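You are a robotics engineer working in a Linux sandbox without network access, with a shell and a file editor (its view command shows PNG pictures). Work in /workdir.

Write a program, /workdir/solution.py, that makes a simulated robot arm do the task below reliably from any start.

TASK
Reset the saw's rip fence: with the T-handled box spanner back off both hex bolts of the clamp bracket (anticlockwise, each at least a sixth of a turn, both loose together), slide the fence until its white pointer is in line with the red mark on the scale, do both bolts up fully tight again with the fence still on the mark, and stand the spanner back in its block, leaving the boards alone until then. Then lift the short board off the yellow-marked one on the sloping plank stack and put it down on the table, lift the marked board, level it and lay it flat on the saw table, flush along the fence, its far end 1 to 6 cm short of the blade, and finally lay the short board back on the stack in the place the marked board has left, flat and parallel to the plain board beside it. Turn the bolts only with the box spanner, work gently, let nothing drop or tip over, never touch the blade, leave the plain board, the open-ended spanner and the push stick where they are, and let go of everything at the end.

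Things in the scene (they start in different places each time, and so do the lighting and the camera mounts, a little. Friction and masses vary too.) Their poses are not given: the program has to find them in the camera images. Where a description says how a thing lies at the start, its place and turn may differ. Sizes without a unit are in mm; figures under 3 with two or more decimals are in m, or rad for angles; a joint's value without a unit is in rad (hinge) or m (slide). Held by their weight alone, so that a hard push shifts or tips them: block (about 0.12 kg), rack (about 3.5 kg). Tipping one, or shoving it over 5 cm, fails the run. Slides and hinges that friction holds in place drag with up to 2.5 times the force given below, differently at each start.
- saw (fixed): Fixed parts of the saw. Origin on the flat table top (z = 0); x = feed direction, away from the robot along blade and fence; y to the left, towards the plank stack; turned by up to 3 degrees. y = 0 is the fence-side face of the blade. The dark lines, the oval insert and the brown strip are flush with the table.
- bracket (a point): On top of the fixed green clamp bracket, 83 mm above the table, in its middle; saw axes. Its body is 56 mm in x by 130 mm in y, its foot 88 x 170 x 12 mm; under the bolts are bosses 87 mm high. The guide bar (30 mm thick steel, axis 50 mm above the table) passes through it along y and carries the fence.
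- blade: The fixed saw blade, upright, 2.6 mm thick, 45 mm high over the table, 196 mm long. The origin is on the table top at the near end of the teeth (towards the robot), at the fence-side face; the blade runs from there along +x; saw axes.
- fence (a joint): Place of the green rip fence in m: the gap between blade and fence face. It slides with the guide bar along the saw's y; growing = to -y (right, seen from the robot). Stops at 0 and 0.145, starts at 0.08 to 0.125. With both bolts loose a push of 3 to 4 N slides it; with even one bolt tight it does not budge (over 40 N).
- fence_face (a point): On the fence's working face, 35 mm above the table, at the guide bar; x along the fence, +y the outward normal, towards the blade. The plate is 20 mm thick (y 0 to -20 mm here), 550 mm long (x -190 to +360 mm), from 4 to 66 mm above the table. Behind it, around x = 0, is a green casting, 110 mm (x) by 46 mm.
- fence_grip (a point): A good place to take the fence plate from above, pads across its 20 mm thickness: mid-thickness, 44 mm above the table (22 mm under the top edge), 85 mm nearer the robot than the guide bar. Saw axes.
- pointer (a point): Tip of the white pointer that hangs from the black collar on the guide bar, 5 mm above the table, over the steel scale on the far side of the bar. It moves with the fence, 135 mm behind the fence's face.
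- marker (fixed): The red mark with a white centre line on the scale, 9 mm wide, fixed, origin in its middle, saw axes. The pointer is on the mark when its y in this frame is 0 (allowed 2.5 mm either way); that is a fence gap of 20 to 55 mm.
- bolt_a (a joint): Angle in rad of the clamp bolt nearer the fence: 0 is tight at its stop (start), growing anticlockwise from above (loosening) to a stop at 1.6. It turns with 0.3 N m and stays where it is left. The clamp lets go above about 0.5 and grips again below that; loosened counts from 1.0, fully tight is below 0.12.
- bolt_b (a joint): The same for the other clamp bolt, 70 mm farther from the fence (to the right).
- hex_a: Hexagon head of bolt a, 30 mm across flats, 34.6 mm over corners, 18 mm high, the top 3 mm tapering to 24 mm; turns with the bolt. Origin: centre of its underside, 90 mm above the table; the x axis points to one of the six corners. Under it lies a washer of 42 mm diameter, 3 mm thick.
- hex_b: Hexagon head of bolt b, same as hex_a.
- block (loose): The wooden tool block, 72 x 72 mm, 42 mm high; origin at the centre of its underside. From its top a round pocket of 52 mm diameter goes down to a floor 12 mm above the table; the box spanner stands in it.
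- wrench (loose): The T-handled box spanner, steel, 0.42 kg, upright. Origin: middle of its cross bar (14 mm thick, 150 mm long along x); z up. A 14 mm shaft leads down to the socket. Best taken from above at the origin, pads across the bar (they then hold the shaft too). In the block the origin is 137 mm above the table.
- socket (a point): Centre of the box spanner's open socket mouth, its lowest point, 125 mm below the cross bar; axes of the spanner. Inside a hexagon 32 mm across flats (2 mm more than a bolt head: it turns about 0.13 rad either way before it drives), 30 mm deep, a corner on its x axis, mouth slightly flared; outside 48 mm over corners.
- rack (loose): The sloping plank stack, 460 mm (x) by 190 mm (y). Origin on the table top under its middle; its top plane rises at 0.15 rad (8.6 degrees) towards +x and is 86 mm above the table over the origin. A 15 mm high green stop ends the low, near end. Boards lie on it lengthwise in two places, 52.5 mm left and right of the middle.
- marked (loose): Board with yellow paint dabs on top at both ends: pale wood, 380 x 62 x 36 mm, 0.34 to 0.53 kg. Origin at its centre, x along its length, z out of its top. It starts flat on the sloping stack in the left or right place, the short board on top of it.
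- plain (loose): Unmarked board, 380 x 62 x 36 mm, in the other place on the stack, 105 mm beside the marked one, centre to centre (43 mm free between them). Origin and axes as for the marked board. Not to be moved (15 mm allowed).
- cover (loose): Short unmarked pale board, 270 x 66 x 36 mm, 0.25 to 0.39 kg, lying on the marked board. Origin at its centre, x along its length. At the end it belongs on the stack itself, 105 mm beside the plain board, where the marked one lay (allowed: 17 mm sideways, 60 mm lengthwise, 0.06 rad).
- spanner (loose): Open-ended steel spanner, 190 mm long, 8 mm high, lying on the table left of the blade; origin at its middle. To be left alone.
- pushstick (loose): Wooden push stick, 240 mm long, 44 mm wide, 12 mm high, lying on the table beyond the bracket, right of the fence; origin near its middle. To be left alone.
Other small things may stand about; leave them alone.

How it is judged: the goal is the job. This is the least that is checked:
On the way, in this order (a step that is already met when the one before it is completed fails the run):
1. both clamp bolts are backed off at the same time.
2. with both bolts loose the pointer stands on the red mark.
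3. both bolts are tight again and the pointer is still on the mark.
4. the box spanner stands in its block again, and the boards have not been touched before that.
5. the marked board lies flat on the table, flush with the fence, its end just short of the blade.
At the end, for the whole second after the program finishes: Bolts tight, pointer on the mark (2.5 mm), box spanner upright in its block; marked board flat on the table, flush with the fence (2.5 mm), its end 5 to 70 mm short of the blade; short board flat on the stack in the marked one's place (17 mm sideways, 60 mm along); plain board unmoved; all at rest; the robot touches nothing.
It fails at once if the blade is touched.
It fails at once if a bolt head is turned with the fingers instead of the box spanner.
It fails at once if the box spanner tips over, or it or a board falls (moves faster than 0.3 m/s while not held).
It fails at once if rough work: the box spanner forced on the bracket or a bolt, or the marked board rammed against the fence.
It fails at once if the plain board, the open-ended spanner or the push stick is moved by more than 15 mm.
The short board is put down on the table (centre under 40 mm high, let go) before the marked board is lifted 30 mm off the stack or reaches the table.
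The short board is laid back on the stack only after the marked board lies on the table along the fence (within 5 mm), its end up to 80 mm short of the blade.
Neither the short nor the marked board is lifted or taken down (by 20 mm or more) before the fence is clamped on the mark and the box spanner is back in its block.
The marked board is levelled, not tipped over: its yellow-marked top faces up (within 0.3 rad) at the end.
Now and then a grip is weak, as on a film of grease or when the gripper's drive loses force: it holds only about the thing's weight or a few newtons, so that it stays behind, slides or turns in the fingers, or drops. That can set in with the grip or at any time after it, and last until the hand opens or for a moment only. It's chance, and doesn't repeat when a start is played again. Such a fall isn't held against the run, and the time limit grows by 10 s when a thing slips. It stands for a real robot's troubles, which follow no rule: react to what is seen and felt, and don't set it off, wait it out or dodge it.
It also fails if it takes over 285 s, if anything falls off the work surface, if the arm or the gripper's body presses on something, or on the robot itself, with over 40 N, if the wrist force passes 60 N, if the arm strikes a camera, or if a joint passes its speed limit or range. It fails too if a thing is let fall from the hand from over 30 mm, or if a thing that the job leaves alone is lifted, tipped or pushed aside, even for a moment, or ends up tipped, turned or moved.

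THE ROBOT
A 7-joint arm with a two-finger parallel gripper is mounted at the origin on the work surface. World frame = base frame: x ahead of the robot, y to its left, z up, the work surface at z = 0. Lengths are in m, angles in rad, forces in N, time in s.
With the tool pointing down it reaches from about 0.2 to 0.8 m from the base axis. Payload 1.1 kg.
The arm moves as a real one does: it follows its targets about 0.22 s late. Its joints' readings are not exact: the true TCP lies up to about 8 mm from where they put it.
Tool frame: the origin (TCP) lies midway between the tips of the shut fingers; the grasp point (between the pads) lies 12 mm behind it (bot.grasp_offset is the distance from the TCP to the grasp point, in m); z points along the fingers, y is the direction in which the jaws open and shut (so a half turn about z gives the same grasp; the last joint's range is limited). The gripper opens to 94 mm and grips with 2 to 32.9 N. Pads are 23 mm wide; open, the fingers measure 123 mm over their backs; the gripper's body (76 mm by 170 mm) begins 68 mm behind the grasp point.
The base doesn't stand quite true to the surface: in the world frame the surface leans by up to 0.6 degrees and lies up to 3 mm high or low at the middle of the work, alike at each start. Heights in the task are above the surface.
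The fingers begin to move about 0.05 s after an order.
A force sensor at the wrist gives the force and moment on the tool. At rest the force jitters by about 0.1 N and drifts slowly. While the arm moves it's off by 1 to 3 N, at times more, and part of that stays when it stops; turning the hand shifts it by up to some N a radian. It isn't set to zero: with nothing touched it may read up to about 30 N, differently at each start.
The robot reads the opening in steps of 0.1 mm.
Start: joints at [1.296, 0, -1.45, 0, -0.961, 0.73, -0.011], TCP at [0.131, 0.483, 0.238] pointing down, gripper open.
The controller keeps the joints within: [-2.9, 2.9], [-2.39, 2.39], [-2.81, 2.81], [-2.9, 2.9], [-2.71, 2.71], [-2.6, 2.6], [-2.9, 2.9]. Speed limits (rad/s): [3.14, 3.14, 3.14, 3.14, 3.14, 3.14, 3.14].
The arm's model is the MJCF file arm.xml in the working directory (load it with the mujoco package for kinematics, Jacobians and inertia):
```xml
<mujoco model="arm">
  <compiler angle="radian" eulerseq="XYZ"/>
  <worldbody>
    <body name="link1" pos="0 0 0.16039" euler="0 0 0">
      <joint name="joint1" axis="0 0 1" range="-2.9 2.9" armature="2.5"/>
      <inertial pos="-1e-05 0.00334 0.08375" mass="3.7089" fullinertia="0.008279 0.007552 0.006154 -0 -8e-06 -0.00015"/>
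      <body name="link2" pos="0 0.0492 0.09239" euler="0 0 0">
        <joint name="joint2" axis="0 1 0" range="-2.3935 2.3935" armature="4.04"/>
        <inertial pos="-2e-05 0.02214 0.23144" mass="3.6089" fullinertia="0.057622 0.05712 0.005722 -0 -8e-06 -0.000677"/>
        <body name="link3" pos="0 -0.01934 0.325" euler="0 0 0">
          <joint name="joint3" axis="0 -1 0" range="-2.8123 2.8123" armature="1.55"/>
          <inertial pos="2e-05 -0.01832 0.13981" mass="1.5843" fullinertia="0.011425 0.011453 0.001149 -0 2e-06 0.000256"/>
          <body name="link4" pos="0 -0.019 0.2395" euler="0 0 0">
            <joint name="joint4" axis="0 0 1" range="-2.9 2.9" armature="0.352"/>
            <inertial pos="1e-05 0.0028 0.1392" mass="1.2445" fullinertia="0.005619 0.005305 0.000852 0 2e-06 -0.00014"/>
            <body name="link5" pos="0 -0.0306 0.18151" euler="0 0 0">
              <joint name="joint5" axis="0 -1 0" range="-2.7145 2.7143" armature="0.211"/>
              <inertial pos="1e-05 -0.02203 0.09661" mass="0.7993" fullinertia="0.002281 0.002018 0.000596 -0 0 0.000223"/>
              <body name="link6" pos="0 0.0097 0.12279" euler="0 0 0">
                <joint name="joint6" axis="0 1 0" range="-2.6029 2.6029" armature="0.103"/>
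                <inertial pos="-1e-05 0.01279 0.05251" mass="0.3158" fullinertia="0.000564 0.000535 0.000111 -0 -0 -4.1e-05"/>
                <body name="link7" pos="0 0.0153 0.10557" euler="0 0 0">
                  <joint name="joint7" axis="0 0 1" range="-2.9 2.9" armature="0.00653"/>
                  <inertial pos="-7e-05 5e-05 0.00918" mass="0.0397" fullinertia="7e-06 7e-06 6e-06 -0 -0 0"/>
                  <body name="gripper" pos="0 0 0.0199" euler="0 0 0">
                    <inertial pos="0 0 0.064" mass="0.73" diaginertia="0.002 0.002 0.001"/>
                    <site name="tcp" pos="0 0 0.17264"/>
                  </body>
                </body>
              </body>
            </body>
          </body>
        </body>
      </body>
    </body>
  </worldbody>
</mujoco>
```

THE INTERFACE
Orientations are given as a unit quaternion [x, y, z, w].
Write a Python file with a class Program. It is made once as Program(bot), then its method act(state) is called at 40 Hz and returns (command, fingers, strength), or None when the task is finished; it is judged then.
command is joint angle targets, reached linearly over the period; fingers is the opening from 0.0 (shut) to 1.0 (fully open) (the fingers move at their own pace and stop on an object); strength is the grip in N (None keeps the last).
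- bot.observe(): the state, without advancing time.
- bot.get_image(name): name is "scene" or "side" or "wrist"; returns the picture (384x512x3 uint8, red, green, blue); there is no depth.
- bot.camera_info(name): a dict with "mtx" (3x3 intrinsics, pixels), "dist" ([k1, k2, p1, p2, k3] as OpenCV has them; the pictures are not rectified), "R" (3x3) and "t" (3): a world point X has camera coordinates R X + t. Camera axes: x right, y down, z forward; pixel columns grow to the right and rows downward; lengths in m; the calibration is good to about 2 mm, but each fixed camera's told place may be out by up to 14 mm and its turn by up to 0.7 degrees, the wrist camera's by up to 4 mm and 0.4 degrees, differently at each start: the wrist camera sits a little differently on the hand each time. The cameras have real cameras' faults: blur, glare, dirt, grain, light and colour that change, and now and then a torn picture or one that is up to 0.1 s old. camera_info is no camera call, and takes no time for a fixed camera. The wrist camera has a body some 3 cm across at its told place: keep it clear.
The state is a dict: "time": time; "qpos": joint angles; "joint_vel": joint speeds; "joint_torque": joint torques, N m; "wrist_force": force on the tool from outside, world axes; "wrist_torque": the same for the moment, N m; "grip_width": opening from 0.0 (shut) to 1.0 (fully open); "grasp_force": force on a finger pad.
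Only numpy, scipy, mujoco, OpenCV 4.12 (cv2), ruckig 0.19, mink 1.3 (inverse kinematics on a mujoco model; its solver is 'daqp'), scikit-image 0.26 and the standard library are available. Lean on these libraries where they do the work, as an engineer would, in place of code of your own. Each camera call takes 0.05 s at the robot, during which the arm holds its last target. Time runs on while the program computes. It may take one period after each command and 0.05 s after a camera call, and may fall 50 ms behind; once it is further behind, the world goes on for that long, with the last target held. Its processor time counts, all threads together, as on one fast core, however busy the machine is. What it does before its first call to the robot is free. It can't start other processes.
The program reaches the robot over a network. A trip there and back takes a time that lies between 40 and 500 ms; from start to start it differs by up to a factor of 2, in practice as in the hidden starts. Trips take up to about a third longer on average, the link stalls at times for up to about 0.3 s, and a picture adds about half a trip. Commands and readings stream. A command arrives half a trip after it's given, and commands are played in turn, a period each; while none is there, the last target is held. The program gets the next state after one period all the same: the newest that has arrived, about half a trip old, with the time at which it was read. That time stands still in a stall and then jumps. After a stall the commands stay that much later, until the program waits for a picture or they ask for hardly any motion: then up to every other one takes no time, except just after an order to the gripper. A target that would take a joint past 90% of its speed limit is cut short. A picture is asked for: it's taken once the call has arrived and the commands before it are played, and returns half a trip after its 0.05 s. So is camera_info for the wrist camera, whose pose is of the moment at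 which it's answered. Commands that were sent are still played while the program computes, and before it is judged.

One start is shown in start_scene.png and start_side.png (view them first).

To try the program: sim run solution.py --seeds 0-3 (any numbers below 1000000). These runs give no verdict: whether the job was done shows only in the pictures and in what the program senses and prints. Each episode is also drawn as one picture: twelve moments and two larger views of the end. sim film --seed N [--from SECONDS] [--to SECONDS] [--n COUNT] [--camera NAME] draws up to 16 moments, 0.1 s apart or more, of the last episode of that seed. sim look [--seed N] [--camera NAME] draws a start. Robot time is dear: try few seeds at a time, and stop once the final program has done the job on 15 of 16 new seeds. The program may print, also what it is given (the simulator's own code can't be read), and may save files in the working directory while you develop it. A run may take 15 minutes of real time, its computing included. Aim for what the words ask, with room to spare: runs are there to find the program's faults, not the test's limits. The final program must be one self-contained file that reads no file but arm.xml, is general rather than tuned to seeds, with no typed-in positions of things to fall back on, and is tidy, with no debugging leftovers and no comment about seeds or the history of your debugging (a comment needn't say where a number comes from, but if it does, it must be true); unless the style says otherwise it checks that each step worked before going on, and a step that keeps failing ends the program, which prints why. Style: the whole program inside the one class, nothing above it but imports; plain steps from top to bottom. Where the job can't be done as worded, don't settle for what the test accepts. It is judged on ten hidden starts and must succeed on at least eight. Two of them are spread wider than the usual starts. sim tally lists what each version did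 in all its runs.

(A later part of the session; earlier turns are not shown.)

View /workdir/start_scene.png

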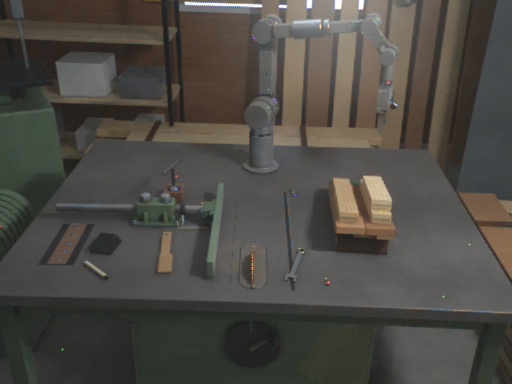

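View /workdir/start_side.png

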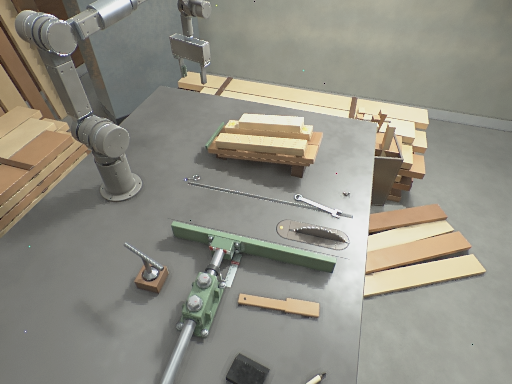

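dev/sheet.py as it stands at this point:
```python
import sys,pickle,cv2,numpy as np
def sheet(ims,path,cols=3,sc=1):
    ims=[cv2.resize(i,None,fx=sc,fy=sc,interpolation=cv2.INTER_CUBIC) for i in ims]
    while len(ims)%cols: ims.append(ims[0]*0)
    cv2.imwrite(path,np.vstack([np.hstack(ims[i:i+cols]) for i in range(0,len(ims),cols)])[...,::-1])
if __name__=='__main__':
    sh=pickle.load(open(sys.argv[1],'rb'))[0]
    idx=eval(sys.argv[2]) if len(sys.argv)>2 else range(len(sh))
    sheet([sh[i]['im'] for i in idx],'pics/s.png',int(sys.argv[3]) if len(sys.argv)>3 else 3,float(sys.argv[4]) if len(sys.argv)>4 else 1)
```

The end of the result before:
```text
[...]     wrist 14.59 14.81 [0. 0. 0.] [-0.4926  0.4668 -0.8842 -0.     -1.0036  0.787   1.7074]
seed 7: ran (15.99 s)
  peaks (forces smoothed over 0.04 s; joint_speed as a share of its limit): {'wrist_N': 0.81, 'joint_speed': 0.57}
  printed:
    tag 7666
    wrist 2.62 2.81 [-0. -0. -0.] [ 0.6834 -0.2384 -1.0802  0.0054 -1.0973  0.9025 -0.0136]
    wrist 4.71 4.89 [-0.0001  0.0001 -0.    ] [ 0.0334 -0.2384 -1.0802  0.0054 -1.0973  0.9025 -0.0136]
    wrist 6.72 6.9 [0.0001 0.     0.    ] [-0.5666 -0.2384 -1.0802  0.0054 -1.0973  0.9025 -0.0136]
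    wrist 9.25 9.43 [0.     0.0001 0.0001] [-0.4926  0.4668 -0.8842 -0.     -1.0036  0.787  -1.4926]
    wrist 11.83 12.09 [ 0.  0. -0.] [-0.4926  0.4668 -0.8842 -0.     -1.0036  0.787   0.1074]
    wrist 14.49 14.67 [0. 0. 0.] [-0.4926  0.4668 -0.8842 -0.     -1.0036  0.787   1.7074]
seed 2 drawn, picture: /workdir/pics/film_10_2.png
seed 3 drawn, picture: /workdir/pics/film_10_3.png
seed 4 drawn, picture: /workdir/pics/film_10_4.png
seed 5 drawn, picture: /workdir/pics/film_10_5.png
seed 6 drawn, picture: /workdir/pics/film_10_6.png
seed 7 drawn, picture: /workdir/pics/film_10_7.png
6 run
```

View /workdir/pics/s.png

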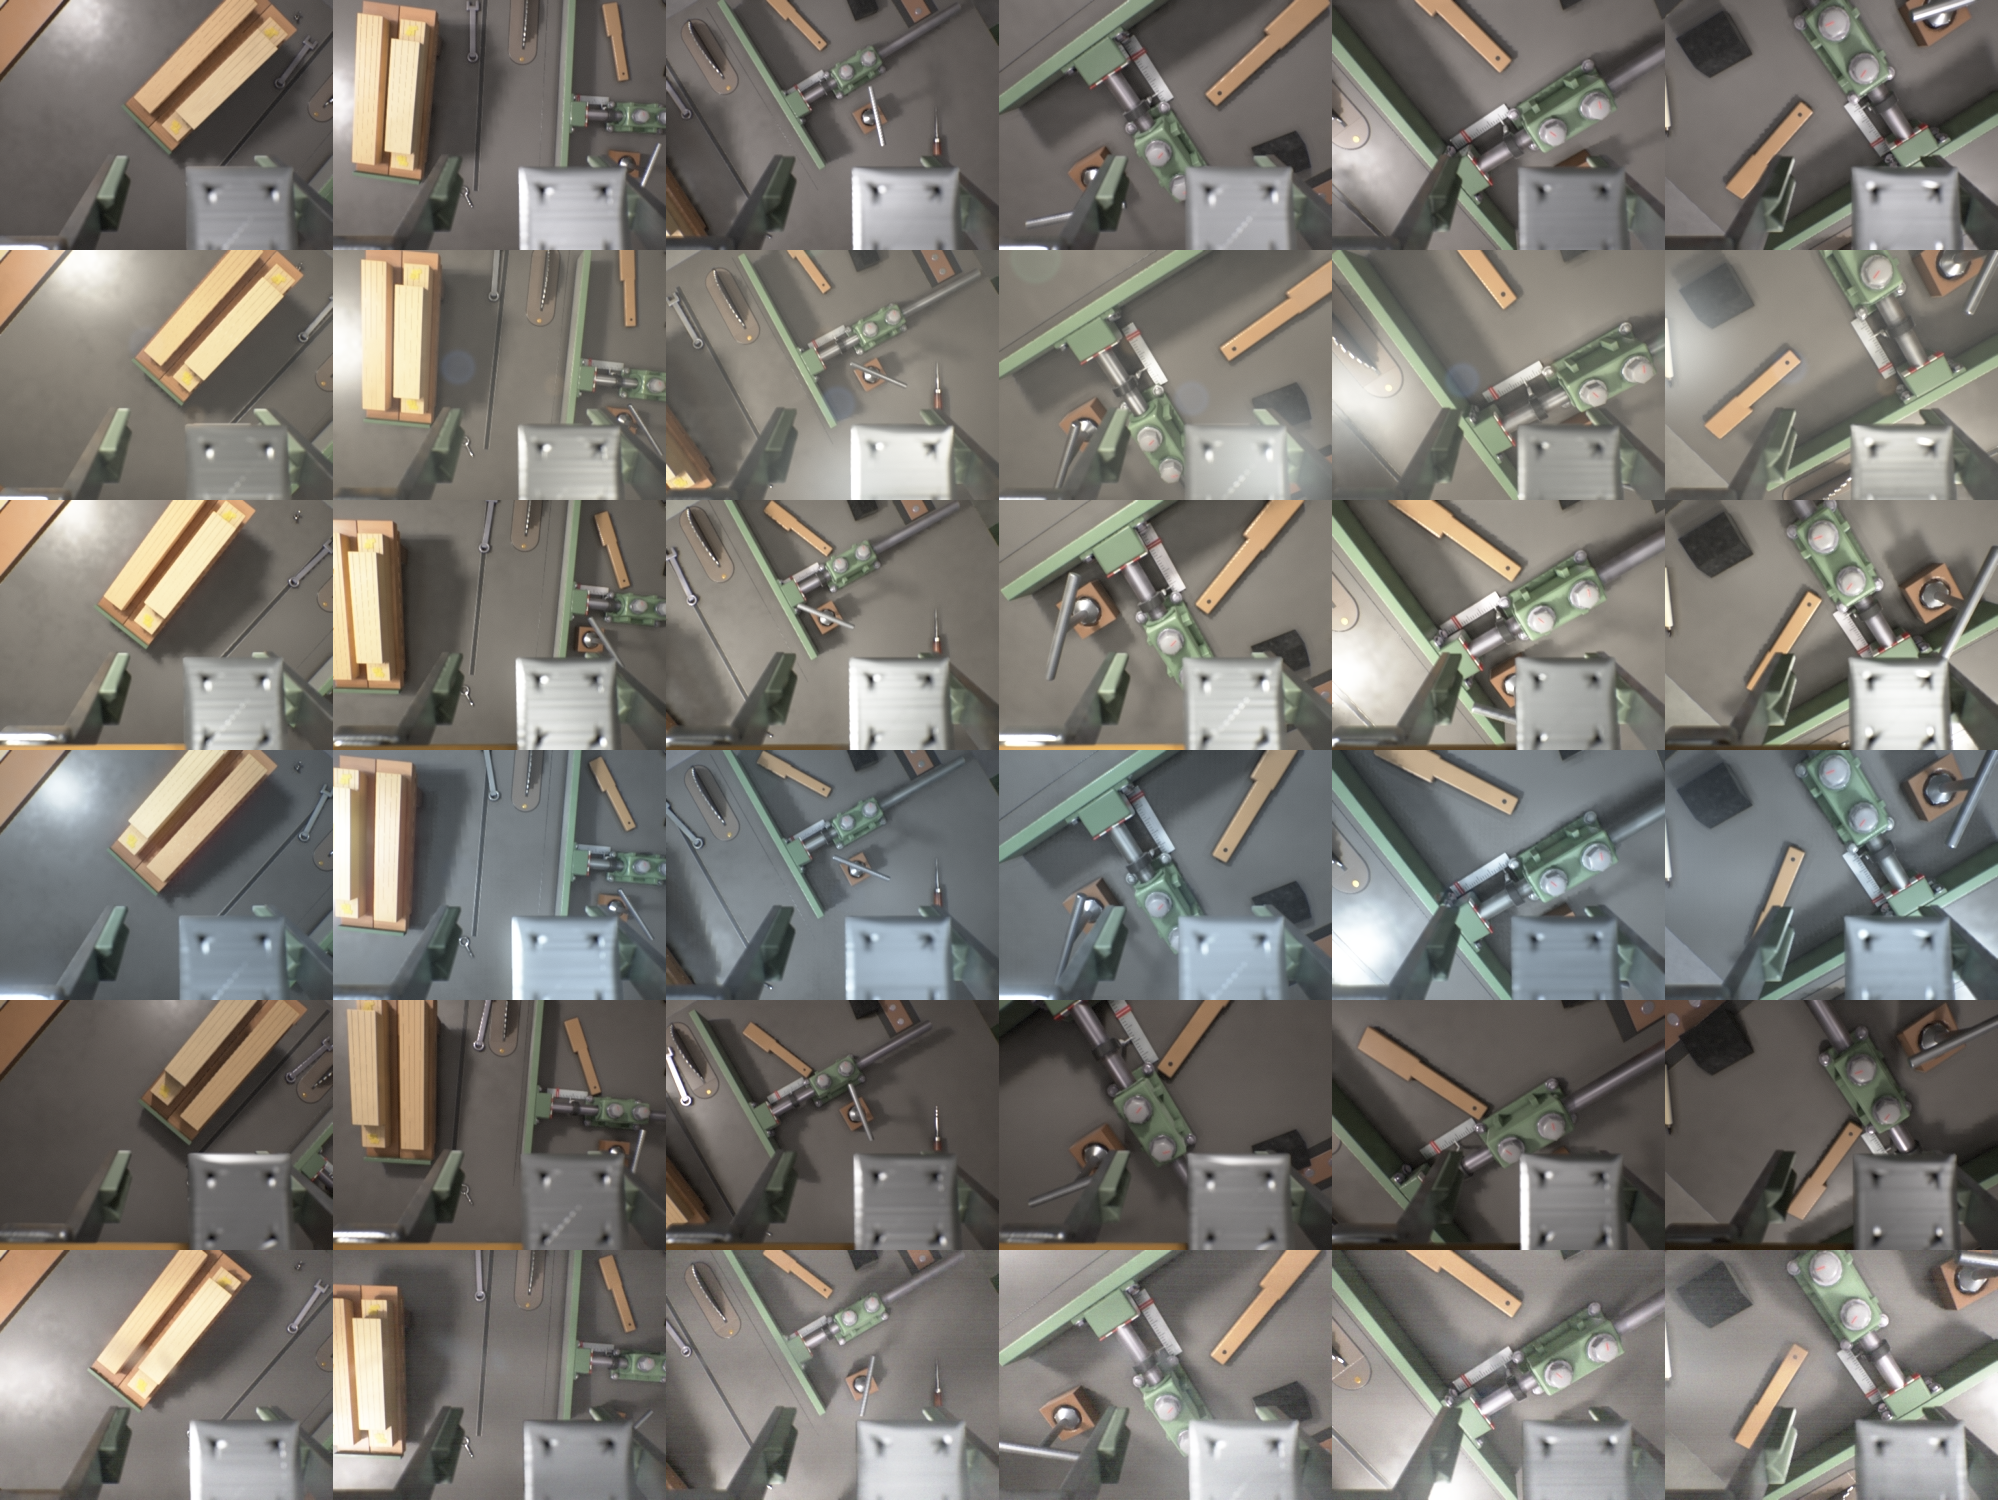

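```bash
cd /workdir; cat > dev/v0.py <<'E'
import sys,glob
sys.path.insert(0,'dev')
from sheet import *
def proj(c,X):
    P=X@c['R'].T+c['t']; x=P[...,:2]/P[...,2:]; r=(x**2).sum(-1,keepdims=True)
    return x*(1+c['dist'][0]*r+c['dist'][1]*r*r)*np.diag(c['mtx'])[:2]+c['mtx'][:2,2]
def top(im,c,xs,ys,z):
    X,Y=np.meshgrid(xs,ys,indexing='ij'); uv=proj(c,np.dstack([X,Y,0*X+z])).astype('f4')
    return cv2.remap(im,uv[...,0],uv[...,1],cv2.INTER_LINEAR)
def cues(im):
    f=cv2.GaussianBlur(im.astype('f4'),(0,0),0.8)
    L=np.log(f+12); 
    g=L[...,1]-(L[...,0]+L[...,2])/2; w=L[...,0]-L[...,2]; r=L[...,0]-L[...,1]
    return [c-np.median(c[:240]) for c in (g,w,r)]
if __name__=='__main__':
  ims=[];ims2=[]
  for f in sorted(glob.glob('log/p2_*')):
    sh=pickle.load(open(f,'rb'))[0][2:]
    xs=np.arange(1.05,0.1,-0.002); ys=np.arange(0.75,-0.6,-0.002)
    T=[top(s['im'],s['c'],xs,ys,0) for s in sh[:3]]
    M=T[0].copy(); M[:,ys<0.22]=T[1][:,ys<0.22]; M[:,ys<-0.08]=T[2][:,ys<-0.08]
    M[25::50,::3]=255; M[::3,25::50]=255
    ims.append(M)
    for s in (sh[0],sh[2],sh[4]):
        g,w,r=cues(s['im']); ims2.append(np.clip(np.dstack([r*500,g*900,w*300]),0,255).astype('u1'))
  sheet(ims,'pics/s.png',3); sheet(ims2,'pics/s0.png',6,0.65)
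E
python dev/v0.py
```

View /workdir/pics/s.png

View /workdir/pics/s0.png

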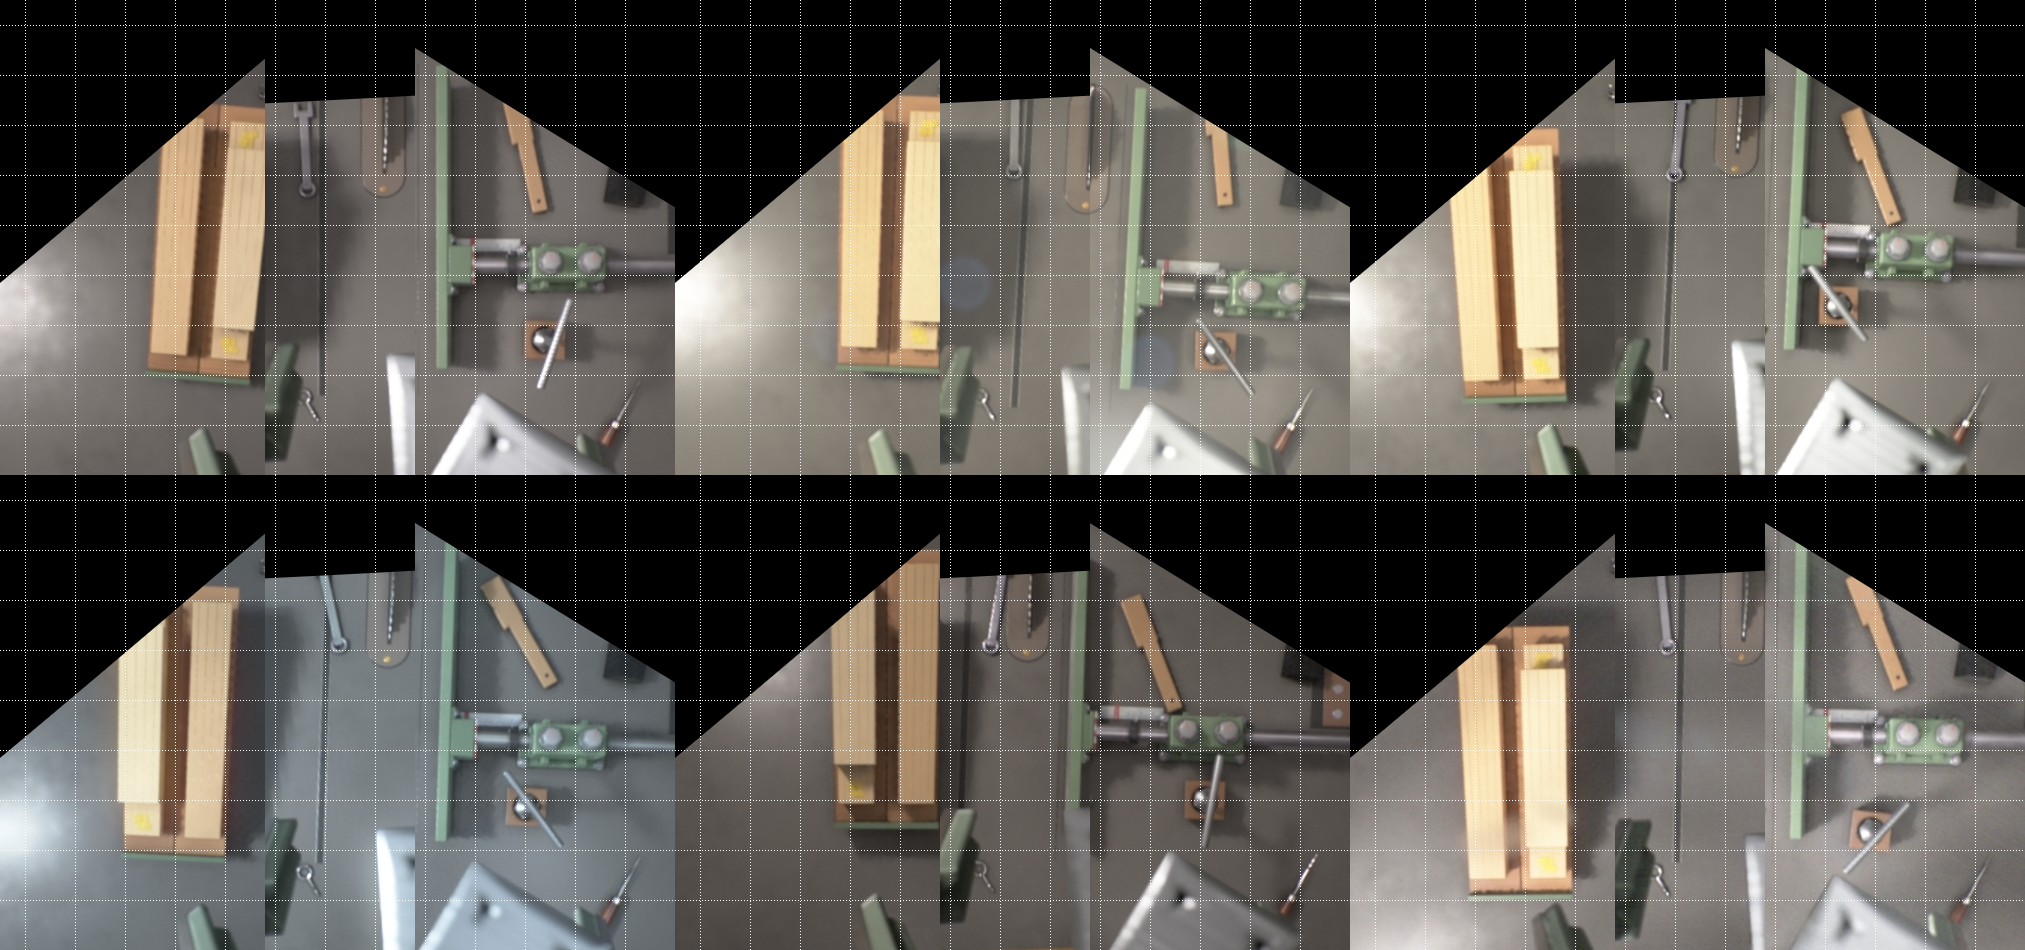

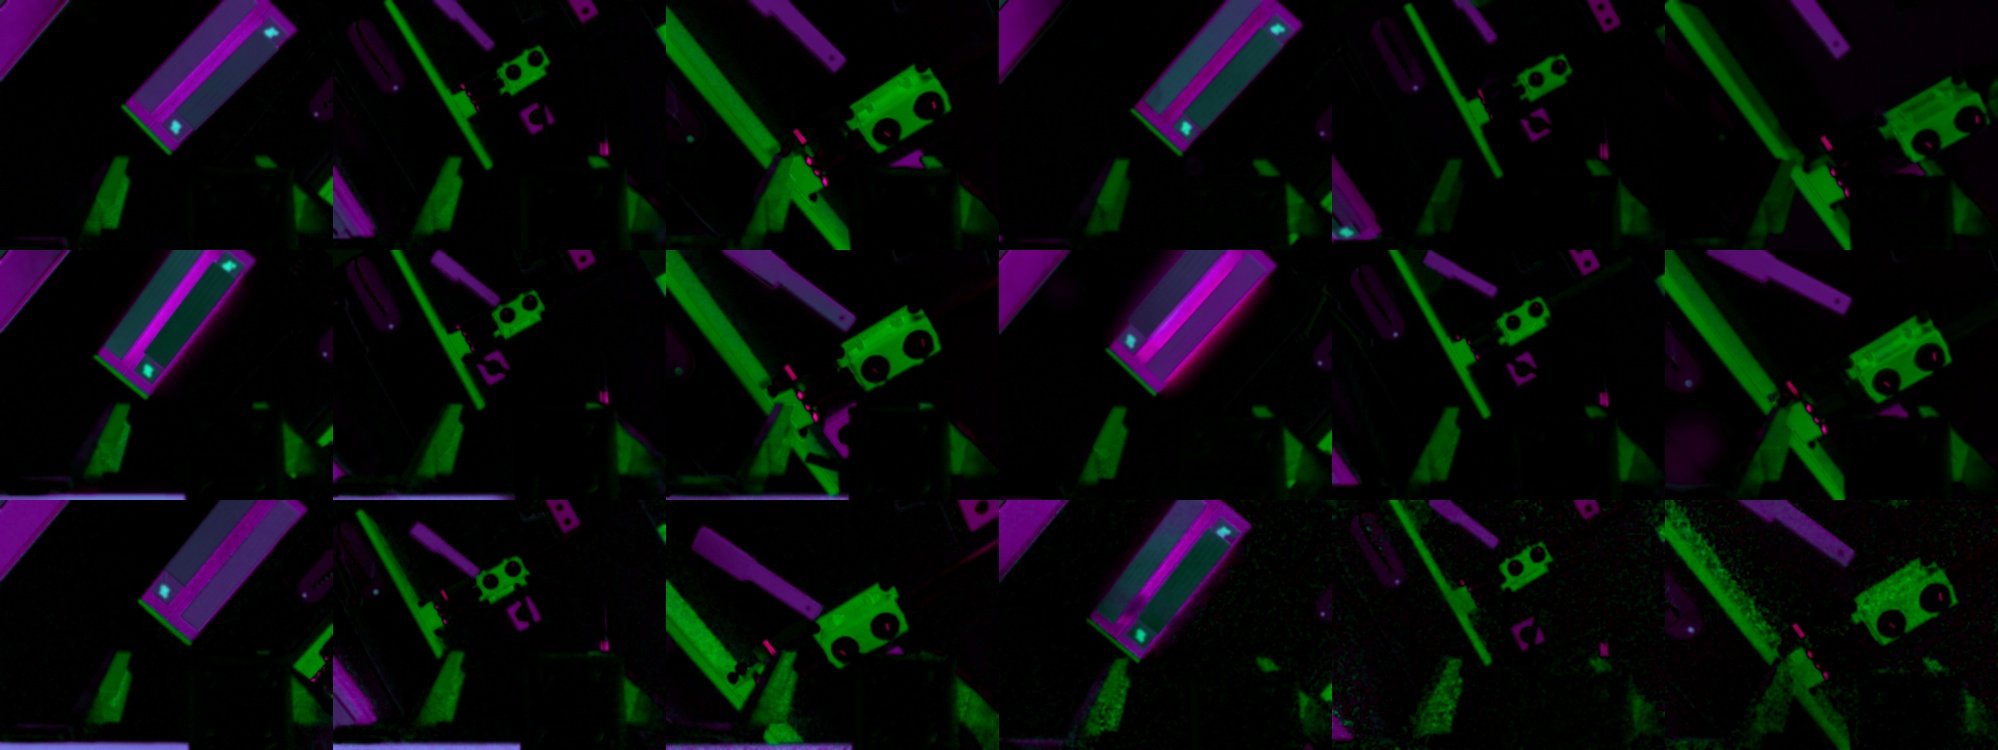

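```bash
cd /workdir; cat > dev/core.py <<'E'
import itertools

import cv2
import mink
import mujoco
import numpy as np
import ruckig
from scipy.ndimage import gaussian_filter1d, map_coordinates
from scipy.optimize import least_squares
from scipy.spatial.transform import Rotation


class Program:
    PERIOD = 0.025
    CLEAR_ROWS = 232

    class Failed(Exception):
        pass

    def __init__(self, bot):
        cv2.setNumThreads(1)
        self.bot = bot
        model = mujoco.MjModel.from_xml_path("arm.xml")
        self.arm = mink.Configuration(model)
        self.probe = mink.Configuration(model)
        self.reach = mink.FrameTask("tcp", "site", 1.0, 0.5, lm_damping=1e-4)
        self.posture = mink.PostureTask(model, 0.003 * np.array([0, 0, 0, 0, 1, 1, 0]))
        self.limits = [mink.ConfigurationLimit(model)]
        self.hand_to_tcp = np.diag([-1.0, 1.0, -1.0, 1.0])
        self.hand_to_tcp[2, 3] = -bot.grasp_offset

        self.state = bot.observe()
        self.arm.update(self.state["qpos"])
        self.posture.set_target(self.state["qpos"])
        self.target = self.hand_pose()
        self.opening, self.strength = 1.0, 20.0

        info = bot.camera_info("wrist")
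        self.mtx, self.dist = np.array(info["mtx"]), np.array(info["dist"])
        world_to_camera = np.eye(4)
        world_to_camera[:3, :3], world_to_camera[:3, 3] = info["R"], info["t"]
        self.told_mount = np.linalg.inv(world_to_camera @ self.hand_frame())
        self.mount = self.told_mount
        self.steps = self.job()

    def act(self, state):
        self.state = state
        try:
            next(self.steps)
        except StopIteration:
            return None
        except self.Failed as reason:
            print(f"Stopped at {state['time']:.0f} s: {reason}")
            return None
        return self.arm.q.copy(), self.opening, self.strength

    # ---------------------------------------------------------------- geometry

    @staticmethod
    def frame(x=0.0, y=0.0, z=0.0, yaw=0.0, pitch=0.0, roll=0.0):
        cy, sy, cp, sp, cr, sr = (f(a) for a in (yaw, pitch, roll) for f in (np.cos, np.sin))
        return np.array([[cy * cp, cy * sp * sr - sy * cr, cy * sp * cr + sy * sr, x],
                         [sy * cp, sy * sp * sr + cy * cr, sy * sp * cr - cy * sr, y],
                         [-sp, cp * sr, cp * cr, z],
                         [0.0, 0.0, 0.0, 1.0]])

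    @staticmethod
    def pose(frame):
        return np.r_[frame[:3, 3], Rotation.from_matrix(frame[:3, :3]).as_euler("ZYX")]

    @staticmethod
    def place(frame, points):
        return np.asarray(points) @ frame[:3, :3].T + frame[:3, 3]

    @staticmethod
    def wrap(angle, period=2 * np.pi):
        return (angle + period / 2) % period - period / 2

    @staticmethod
    def box(length, width, *heights):
        return np.array(list(itertools.product((-length / 2, length / 2), (-width / 2, width / 2), heights)))

    @staticmethod
    def ring(radius, z, count=24):
        angles = np.arange(count) * 2 * np.pi / count
        return np.c_[radius * np.cos(angles), radius * np.sin(angles), np.full(count, z)]

    # ---------------------------------------------------------------- vision

    def make_view(self, image, hand):
        rgb = cv2.GaussianBlur(image.astype(np.float32), (0, 0), 0.7)
        sample = rgb[:self.CLEAR_ROWS:4, ::4].reshape(-1, 3)
        sample = sample[sample.max(1) < 250] + 1
        sample = sample[sample[:, 0] < 1.25 * sample[:, 2]]
        tint = np.median(sample / sample.mean(1, keepdims=True), axis=0) if len(sample) > 100 else np.ones(3)
        rgb /= tint.astype(np.float32)
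        r, g, b = cv2.split(rgb)
        light = (r + g + b) / 3
        cues = {"green": g - np.maximum(r, b), "wood": r - b, "red": r - np.maximum(g, b), "yellow": g - b}
        view = {"hand": hand, "light": light, "rgb": rgb, **cues}
        for name, full in (("green", 0.12), ("wood", 0.25)):
            view["is_" + name] = np.clip(cues[name] / (light + 15) / full * 1.4 - 0.4, 0, 1)
        return view

    def project(self, view, points, mount=None):
        camera = view["hand"] @ (self.mount if mount is None else mount)
        local = (points - camera[:3, 3]) @ camera[:3, :3]
        flat = local[..., :2] / np.maximum(local[..., 2:], 1e-3)
        r2 = np.minimum((flat ** 2).sum(-1, keepdims=True), 2.0)
        return flat * (1 + self.dist[0] * r2 + self.dist[1] * r2 ** 2) * self.mtx.diagonal()[:2] + self.mtx[:2, 2]

    def in_sight(self, pixels):
        return ((pixels > 3) & (pixels < (508, self.CLEAR_ROWS))).all(-1)

    def plan(self, view, cue, frame, xs, ys):
        """The cue on the frame's x-y plane, rows along x; NaN where the camera doesn't see."""
        grid = np.stack(np.meshgrid(xs, ys, [0.0], indexing="ij"), -1)[:, :, 0]
        pixels = self.project(view, self.place(frame, grid)).astype(np.float32)
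        values = cv2.remap(view[cue], pixels, None, cv2.INTER_LINEAR)
        values[~self.in_sight(pixels)] = np.nan
        return values

    def match(self, views, cue, frame, span, pattern, size, yaws, step):
        """Best place on the frame's plane for a pattern (x, y) -> (cue present, cue absent)."""
        xs, ys = (np.arange(-s - size, s + size, step) for s in span)
        plans = np.array([self.plan(view, cue, frame, xs, ys) for view in views])
        seen = np.isfinite(plans).sum(0)
        image = np.where(seen, np.nansum(plans, 0) / np.maximum(seen, 1), 0.3).astype(np.float32)
        half = int(size / step)
        x, y = np.mgrid[-half:half + 1, -half:half + 1] * step
        best = (-np.inf, None)
        for yaw in yaws:
            on, off = pattern(x * np.cos(yaw) + y * np.sin(yaw), y * np.cos(yaw) - x * np.sin(yaw))
            scores = cv2.matchTemplate(image, (on / on.sum() - off / off.sum()).astype(np.float32), cv2.TM_CCORR)
            _, score, _, (col, row) = cv2.minMaxLoc(scores)
            if score > best[0]:
                best = (score, frame @ self.frame(xs[row + half], ys[col + half], 0, yaw))
        return best

    def find_edges(self, view, bodies, reach, mount):
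        """Match points on the outlines of convex bodies, listed front to back, to edges in a picture."""
        found, nearer, start, tried = [], [], 0, 0
        for corners, cue, sign in bodies:
            pixels = self.project(view, corners, mount)
            hull = cv2.convexHull(pixels.astype(np.float32), returnPoints=False).ravel()
            after = np.roll(hull, -1)
            along = pixels[after] - pixels[hull]
            length = np.linalg.norm(along, axis=1) + 1e-9
            ends = np.cumsum(length)
            marks = np.arange(1.0, ends[-1], max(3.0, ends[-1] / 150))
            side = np.searchsorted(ends, marks)
            share = 1 - (ends[side] - marks) / length[side]
            points = pixels[hull[side]] + share[:, None] * along[side]
            normals = along[side, ::-1] * (1, -1) / length[side, None]
            keep = self.in_sight(points)
            for outline in nearer:
                keep &= [cv2.pointPolygonTest(outline, tuple(p), True) < -2.5 for p in points]
            nearer.append(pixels[hull].astype(np.float32))
            if cue and keep.any():
                points, normals, side, share = points[keep], normals[keep], side[keep], share[keep]
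                offsets = np.arange(-reach - 1.0, reach + 1.01, 0.25)
                lines = (points[:, None] + offsets[:, None] * normals[:, None]).astype(np.float32)
                profile = cv2.remap(view[cue], lines, None, cv2.INTER_CUBIC, borderMode=cv2.BORDER_REPLICATE)
                slope = 4 * gaussian_filter1d(profile, 2.0, axis=1, order=1, mode="nearest")
                slope = -sign * slope if sign else np.linalg.norm(slope, axis=2)
                peaks = np.zeros_like(slope)
                peaks[:, 1:-1] = slope[:, 1:-1] * (slope[:, 1:-1] >= np.maximum(slope[:, :-2], slope[:, 2:]))
                index = (peaks * np.exp(-0.5 * (offsets / reach) ** 2)).argmax(1)
                height = peaks[np.arange(len(index)), index]
                weight = np.clip(height / max(np.median(height), 1.5), 0, 1) * (height > 0.8)
                found.append((start + hull[side], start + after[side], share[:, None], normals,
                              points + offsets[index, None] * normals, weight))
            start += len(corners)
        return [np.concatenate(column) for column in zip(*found)]

    def fit(self, views, model, guess, spread, reaches=(7, 4, 2.5, 2), mount=lambda x: None):
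        """Fit model(x) -> [(corners, cue, sign)] to the views; also gives the share of outline that agrees."""
        guess, spread = np.array(guess, float), np.array(spread, float)
        scaled = np.zeros(len(guess) + 1)

        def misses(scaled):
            x = guess + spread * scaled[1:]
            corners = np.vstack([body[0] for body in model(x)])
            out = []
            for view, (first, second, share, normals, points, weight) in edges:
                pixels = self.project(view, corners, mount(x))
                out.append(((pixels[first] * (1 - share) + pixels[second] * share - points) * normals).sum(1))
            return np.concatenate(out) + 0.3 * scaled[0]

        for reach in reaches:
            x = guess + spread * scaled[1:]
            edges = [(view, self.find_edges(view, model(x), reach, mount(x))) for view in views]
            edges = [edge for edge in edges if edge[1]]
            if not edges:
                return guess, 0.0
            weights = np.concatenate([edge[1][-1] for edge in edges])
            tolerance = reach / 3

            def cost(scaled):
                miss = misses(scaled)
                return np.r_[weights * np.sign(miss) * tolerance * np.sqrt(np.log1p((miss / tolerance) ** 2)), scaled]

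            scaled = least_squares(cost, scaled, method="lm", max_nfev=5 * len(scaled), xtol=1e-3).x
        return guess + spread * scaled[1:], np.mean((np.abs(misses(scaled)) < 1.0) & (weights > 0.25))

    def hand_frame(self):
        self.probe.update(self.state["qpos"])
        return self.probe.get_transform_frame_to_world("tcp", "site").as_matrix() @ np.linalg.inv(self.hand_to_tcp)

    def hand_pose(self):
        return self.pose(self.hand_frame())

    def job(self):
        yield
E
cat > dev/off.py <<'E'
import sys,glob,pickle,time,importlib
sys.path.insert(0,'dev'); sys.path.insert(0,'.')
import numpy as np, cv2
from sheet import sheet
np.set_printoptions(precision=4,suppress=True,linewidth=200)
class Bot:
    grasp_offset=0.0115
    def __init__(s,shot): s.s=shot
    def observe(s): return dict(qpos=s.s['q'],time=0)
    def camera_info(s,n): return s.s['c']
def load(P,f):
    sh=[s for s in pickle.load(open(f,'rb'))[0] if s['name']=='wrist']
    p=P(Bot(sh[0])); V=[]
    for s in sh:
        p.state=dict(qpos=s['q'],time=0); v=p.make_view(s['im'],p.hand_frame()); v['im']=s['im']; V.append(v)
    return p,V
def draw(p,v,bodies,sc=3,crop=None):
    im=cv2.resize(v['im'],None,fx=sc,fy=sc,interpolation=cv2.INTER_CUBIC); al=[]
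    for b in bodies:
        px=(p.project(v,b[0])+0.5)*sc-0.5; al.append(px)
        cv2.polylines(im,[(cv2.convexHull(px.astype('f4'))*16).astype('i4')],True,(255,0,255),1,cv2.LINE_AA,4)
    if crop:
        al=np.vstack(al); c=(al.min(0)+al.max(0))/2; im=cv2.getRectSubPix(im,crop,tuple(np.round(c)))
    return im
E
cat > dev/t1.py <<'E'
from off import *
from core import Program
ims=[];ims2=[]
for f in sorted(glob.glob('log/p2_*')):
    p,V=load(Program,f); F=p.frame; t=time.time()
    def pat(x,y):
        holes=np.hypot(x,np.abs(y)-0.035)
        return (np.abs(x)<0.03)&(np.abs(y)<0.065)&(holes>0.023), holes<0.018
    sc,B=p.match([V[2]],'is_green',F(0.5,-0.25,0.09),(0.3,0.4),pat,0.075,np.arange(-0.12,0.13,0.04),0.002)
    def pat2(x,y):
        e=np.maximum(np.abs(x),np.abs(y)); r=np.hypot(x,y)
        return (e<0.035)&(r>0.028),(r<0.02)|((e>0.042)&(e<0.05))
    sc2,K=p.match([V[2]],'is_wood',F(0.5,-0.25,0.042),(0.3,0.4),pat2,0.07,np.arange(0,1.57,0.13),0.003)
    print(f,round(sc,2),p.pose(B)[:4],round(sc2,2),p.pose(K)[:4],time.time()-t)
    bolt=np.vstack([p.ring(0.021,-0.003),p.ring(0.021,0),p.ring(0.0163,0.015)])
    def model(x):
        return [(p.place(F(*x[:4])@F(0,s),bolt),'green',-1) for s in (0.035,-0.035)]
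    for v in V[2:]:
        sc,B2=p.match([v],'is_green',B,(0.02,0.02),pat,0.075,np.arange(-0.06,0.07,0.03),0.001)
        x,q=p.fit([v],model,p.pose(B2)[:4],[0.01,0.01,0.01,0.05]); print('  ',x,q)
        ims.append(draw(p,v,model(x),3,(480,400)))
    mount=lambda x:p.told_mount@F(*x[4:])
    t=time.time()
    x,q=p.fit(V[3:],model,np.r_[p.pose(B)[:4],np.zeros(6)],[0.01,0.01,0.01,0.05]+[0.0025]*3+[0.004]*3,(10,7,4,2.5,2),mount); print(' cal',x,q,time.time()-t)
sheet(ims,'pics/s.png',4,0.8)
E
python dev/t1.py
```

View /workdir/pics/s.png

```text
log/p2_3660.pkl 0.85 [ 0.511 -0.367  0.09   0.   ] 0.74 [ 0.373 -0.336  0.042  0.   ] 0.10627412796020508
   [ 0.5125 -0.37    0.0855 -0.0008] 1.0
   [ 0.5129 -0.3702  0.09    0.0398] 1.0
   [ 0.5122 -0.3705  0.0878 -0.0003] 0.8315789473684211
   [ 0.5123 -0.3714  0.0879 -0.0008] 0.9523809523809523
 cal [ 0.5118 -0.3711  0.088  -0.0005  0.0002 -0.0001 -0.0002  0.0004  0.0013 -0.0003] 0.8858447488584474 0.1378638744354248
log/p2_5750.pkl 0.73 [ 0.459 -0.411  0.09  -0.04 ] 0.71 [ 0.352 -0.324  0.042  0.   ] 0.08232736587524414
   [ 0.4607 -0.4143  0.0842 -0.0535] 0.9607843137254902
   [ 0.4787 -0.3928  0.09   -0.1   ] 0.0
   [ 0.4606 -0.4124  0.0865 -0.0559] 0.8048780487804879
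   [ 0.4657 -0.4109  0.0903 -0.0335] 0.8909090909090909
 cal [ 0.4635 -0.413   0.0876 -0.0513 -0.0008 -0.0022 -0.0009  0.0001  0.0001  0.0008] 0.8248175182481752 0.12513470649719238
log/p2_6223.pkl 0.79 [ 0.533 -0.363  0.09   0.   ] 0.77 [ 0.436 -0.225  0.042  0.13 ] 0.08681344985961914
   [ 0.5359 -0.3661  0.0839 -0.0428] 0.9411764705882353
   [ 0.5383 -0.3661  0.0835  0.0632] 1.0
   [ 0.5353 -0.3665  0.0836 -0.0481] 0.8526315789473684
   [ 0.5345 -0.3672  0.0833 -0.0451] 1.0
 cal [ 0.5346 -0.3666  0.0837 -0.0448  0.0001  0.0004 -0.0003 -0.0001  0.0006 -0.0006] 0.9347826086956522 0.15201830863952637
log/p2_7666.pkl 0.88 [ 0.507 -0.369  0.09   0.   ] 0.75 [ 0.388 -0.297  0.042  0.   ] 0.08722090721130371
   [ 0.5087 -0.3706  0.0877 -0.0333] 0.9423076923076923
   [ 0.5097 -0.3703  0.0949 -0.0646] 1.0
   [ 0.5108 -0.3709  0.0883 -0.0316] 0.7578947368421053
   [ 0.5116 -0.3722  0.085  -0.0302] 0.9038461538461539
 cal [ 0.5102 -0.3725  0.0864 -0.0317  0.0011 -0.0005 -0.0004 -0.0005 -0.0001  0.0012] 0.8341013824884793 0.13698935508728027
log/p2_8466.pkl 0.83 [ 0.519 -0.303  0.09   0.   ] 0.84 [ 0.4   -0.306  0.042  0.   ] 0.08856511116027832
   [ 0.5223 -0.3043  0.0846 -0.0345] 0.96
   [ 0.5217 -0.2986  0.0853 -0.0321] 0.9859154929577465
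   [ 0.521  -0.3028  0.085  -0.0312] 0.8840579710144928
   [ 0.5167 -0.3021  0.0841 -0.0332] 0.979381443298969
 cal [ 0.5192 -0.3005  0.0852 -0.0329 -0.0009  0.0023  0.0004 -0.     -0.0004 -0.0016] 0.9578059071729957 0.10846662521362305
log/p2_9821.pkl 0.82 [ 0.515 -0.381  0.09   0.   ] 0.7 [ 0.343 -0.288  0.042  0.   ] 0.0882112979888916
   [ 0.5178 -0.3833  0.0856 -0.0153] 0.8431372549019608
   [ 0.5217 -0.3831  0.0917  0.0572] 1.0
   [ 0.5187 -0.3832  0.0902 -0.0206] 0.8144329896907216
   [ 0.5183 -0.3823  0.0888 -0.0162] 0.9705882352941176
 cal [ 0.5187 -0.3831  0.0888 -0.0165 -0.0007 -0.0003 -0.0002  0.0001  0.0001  0.0003] 0.8873239436619719 0.13447046279907227
```

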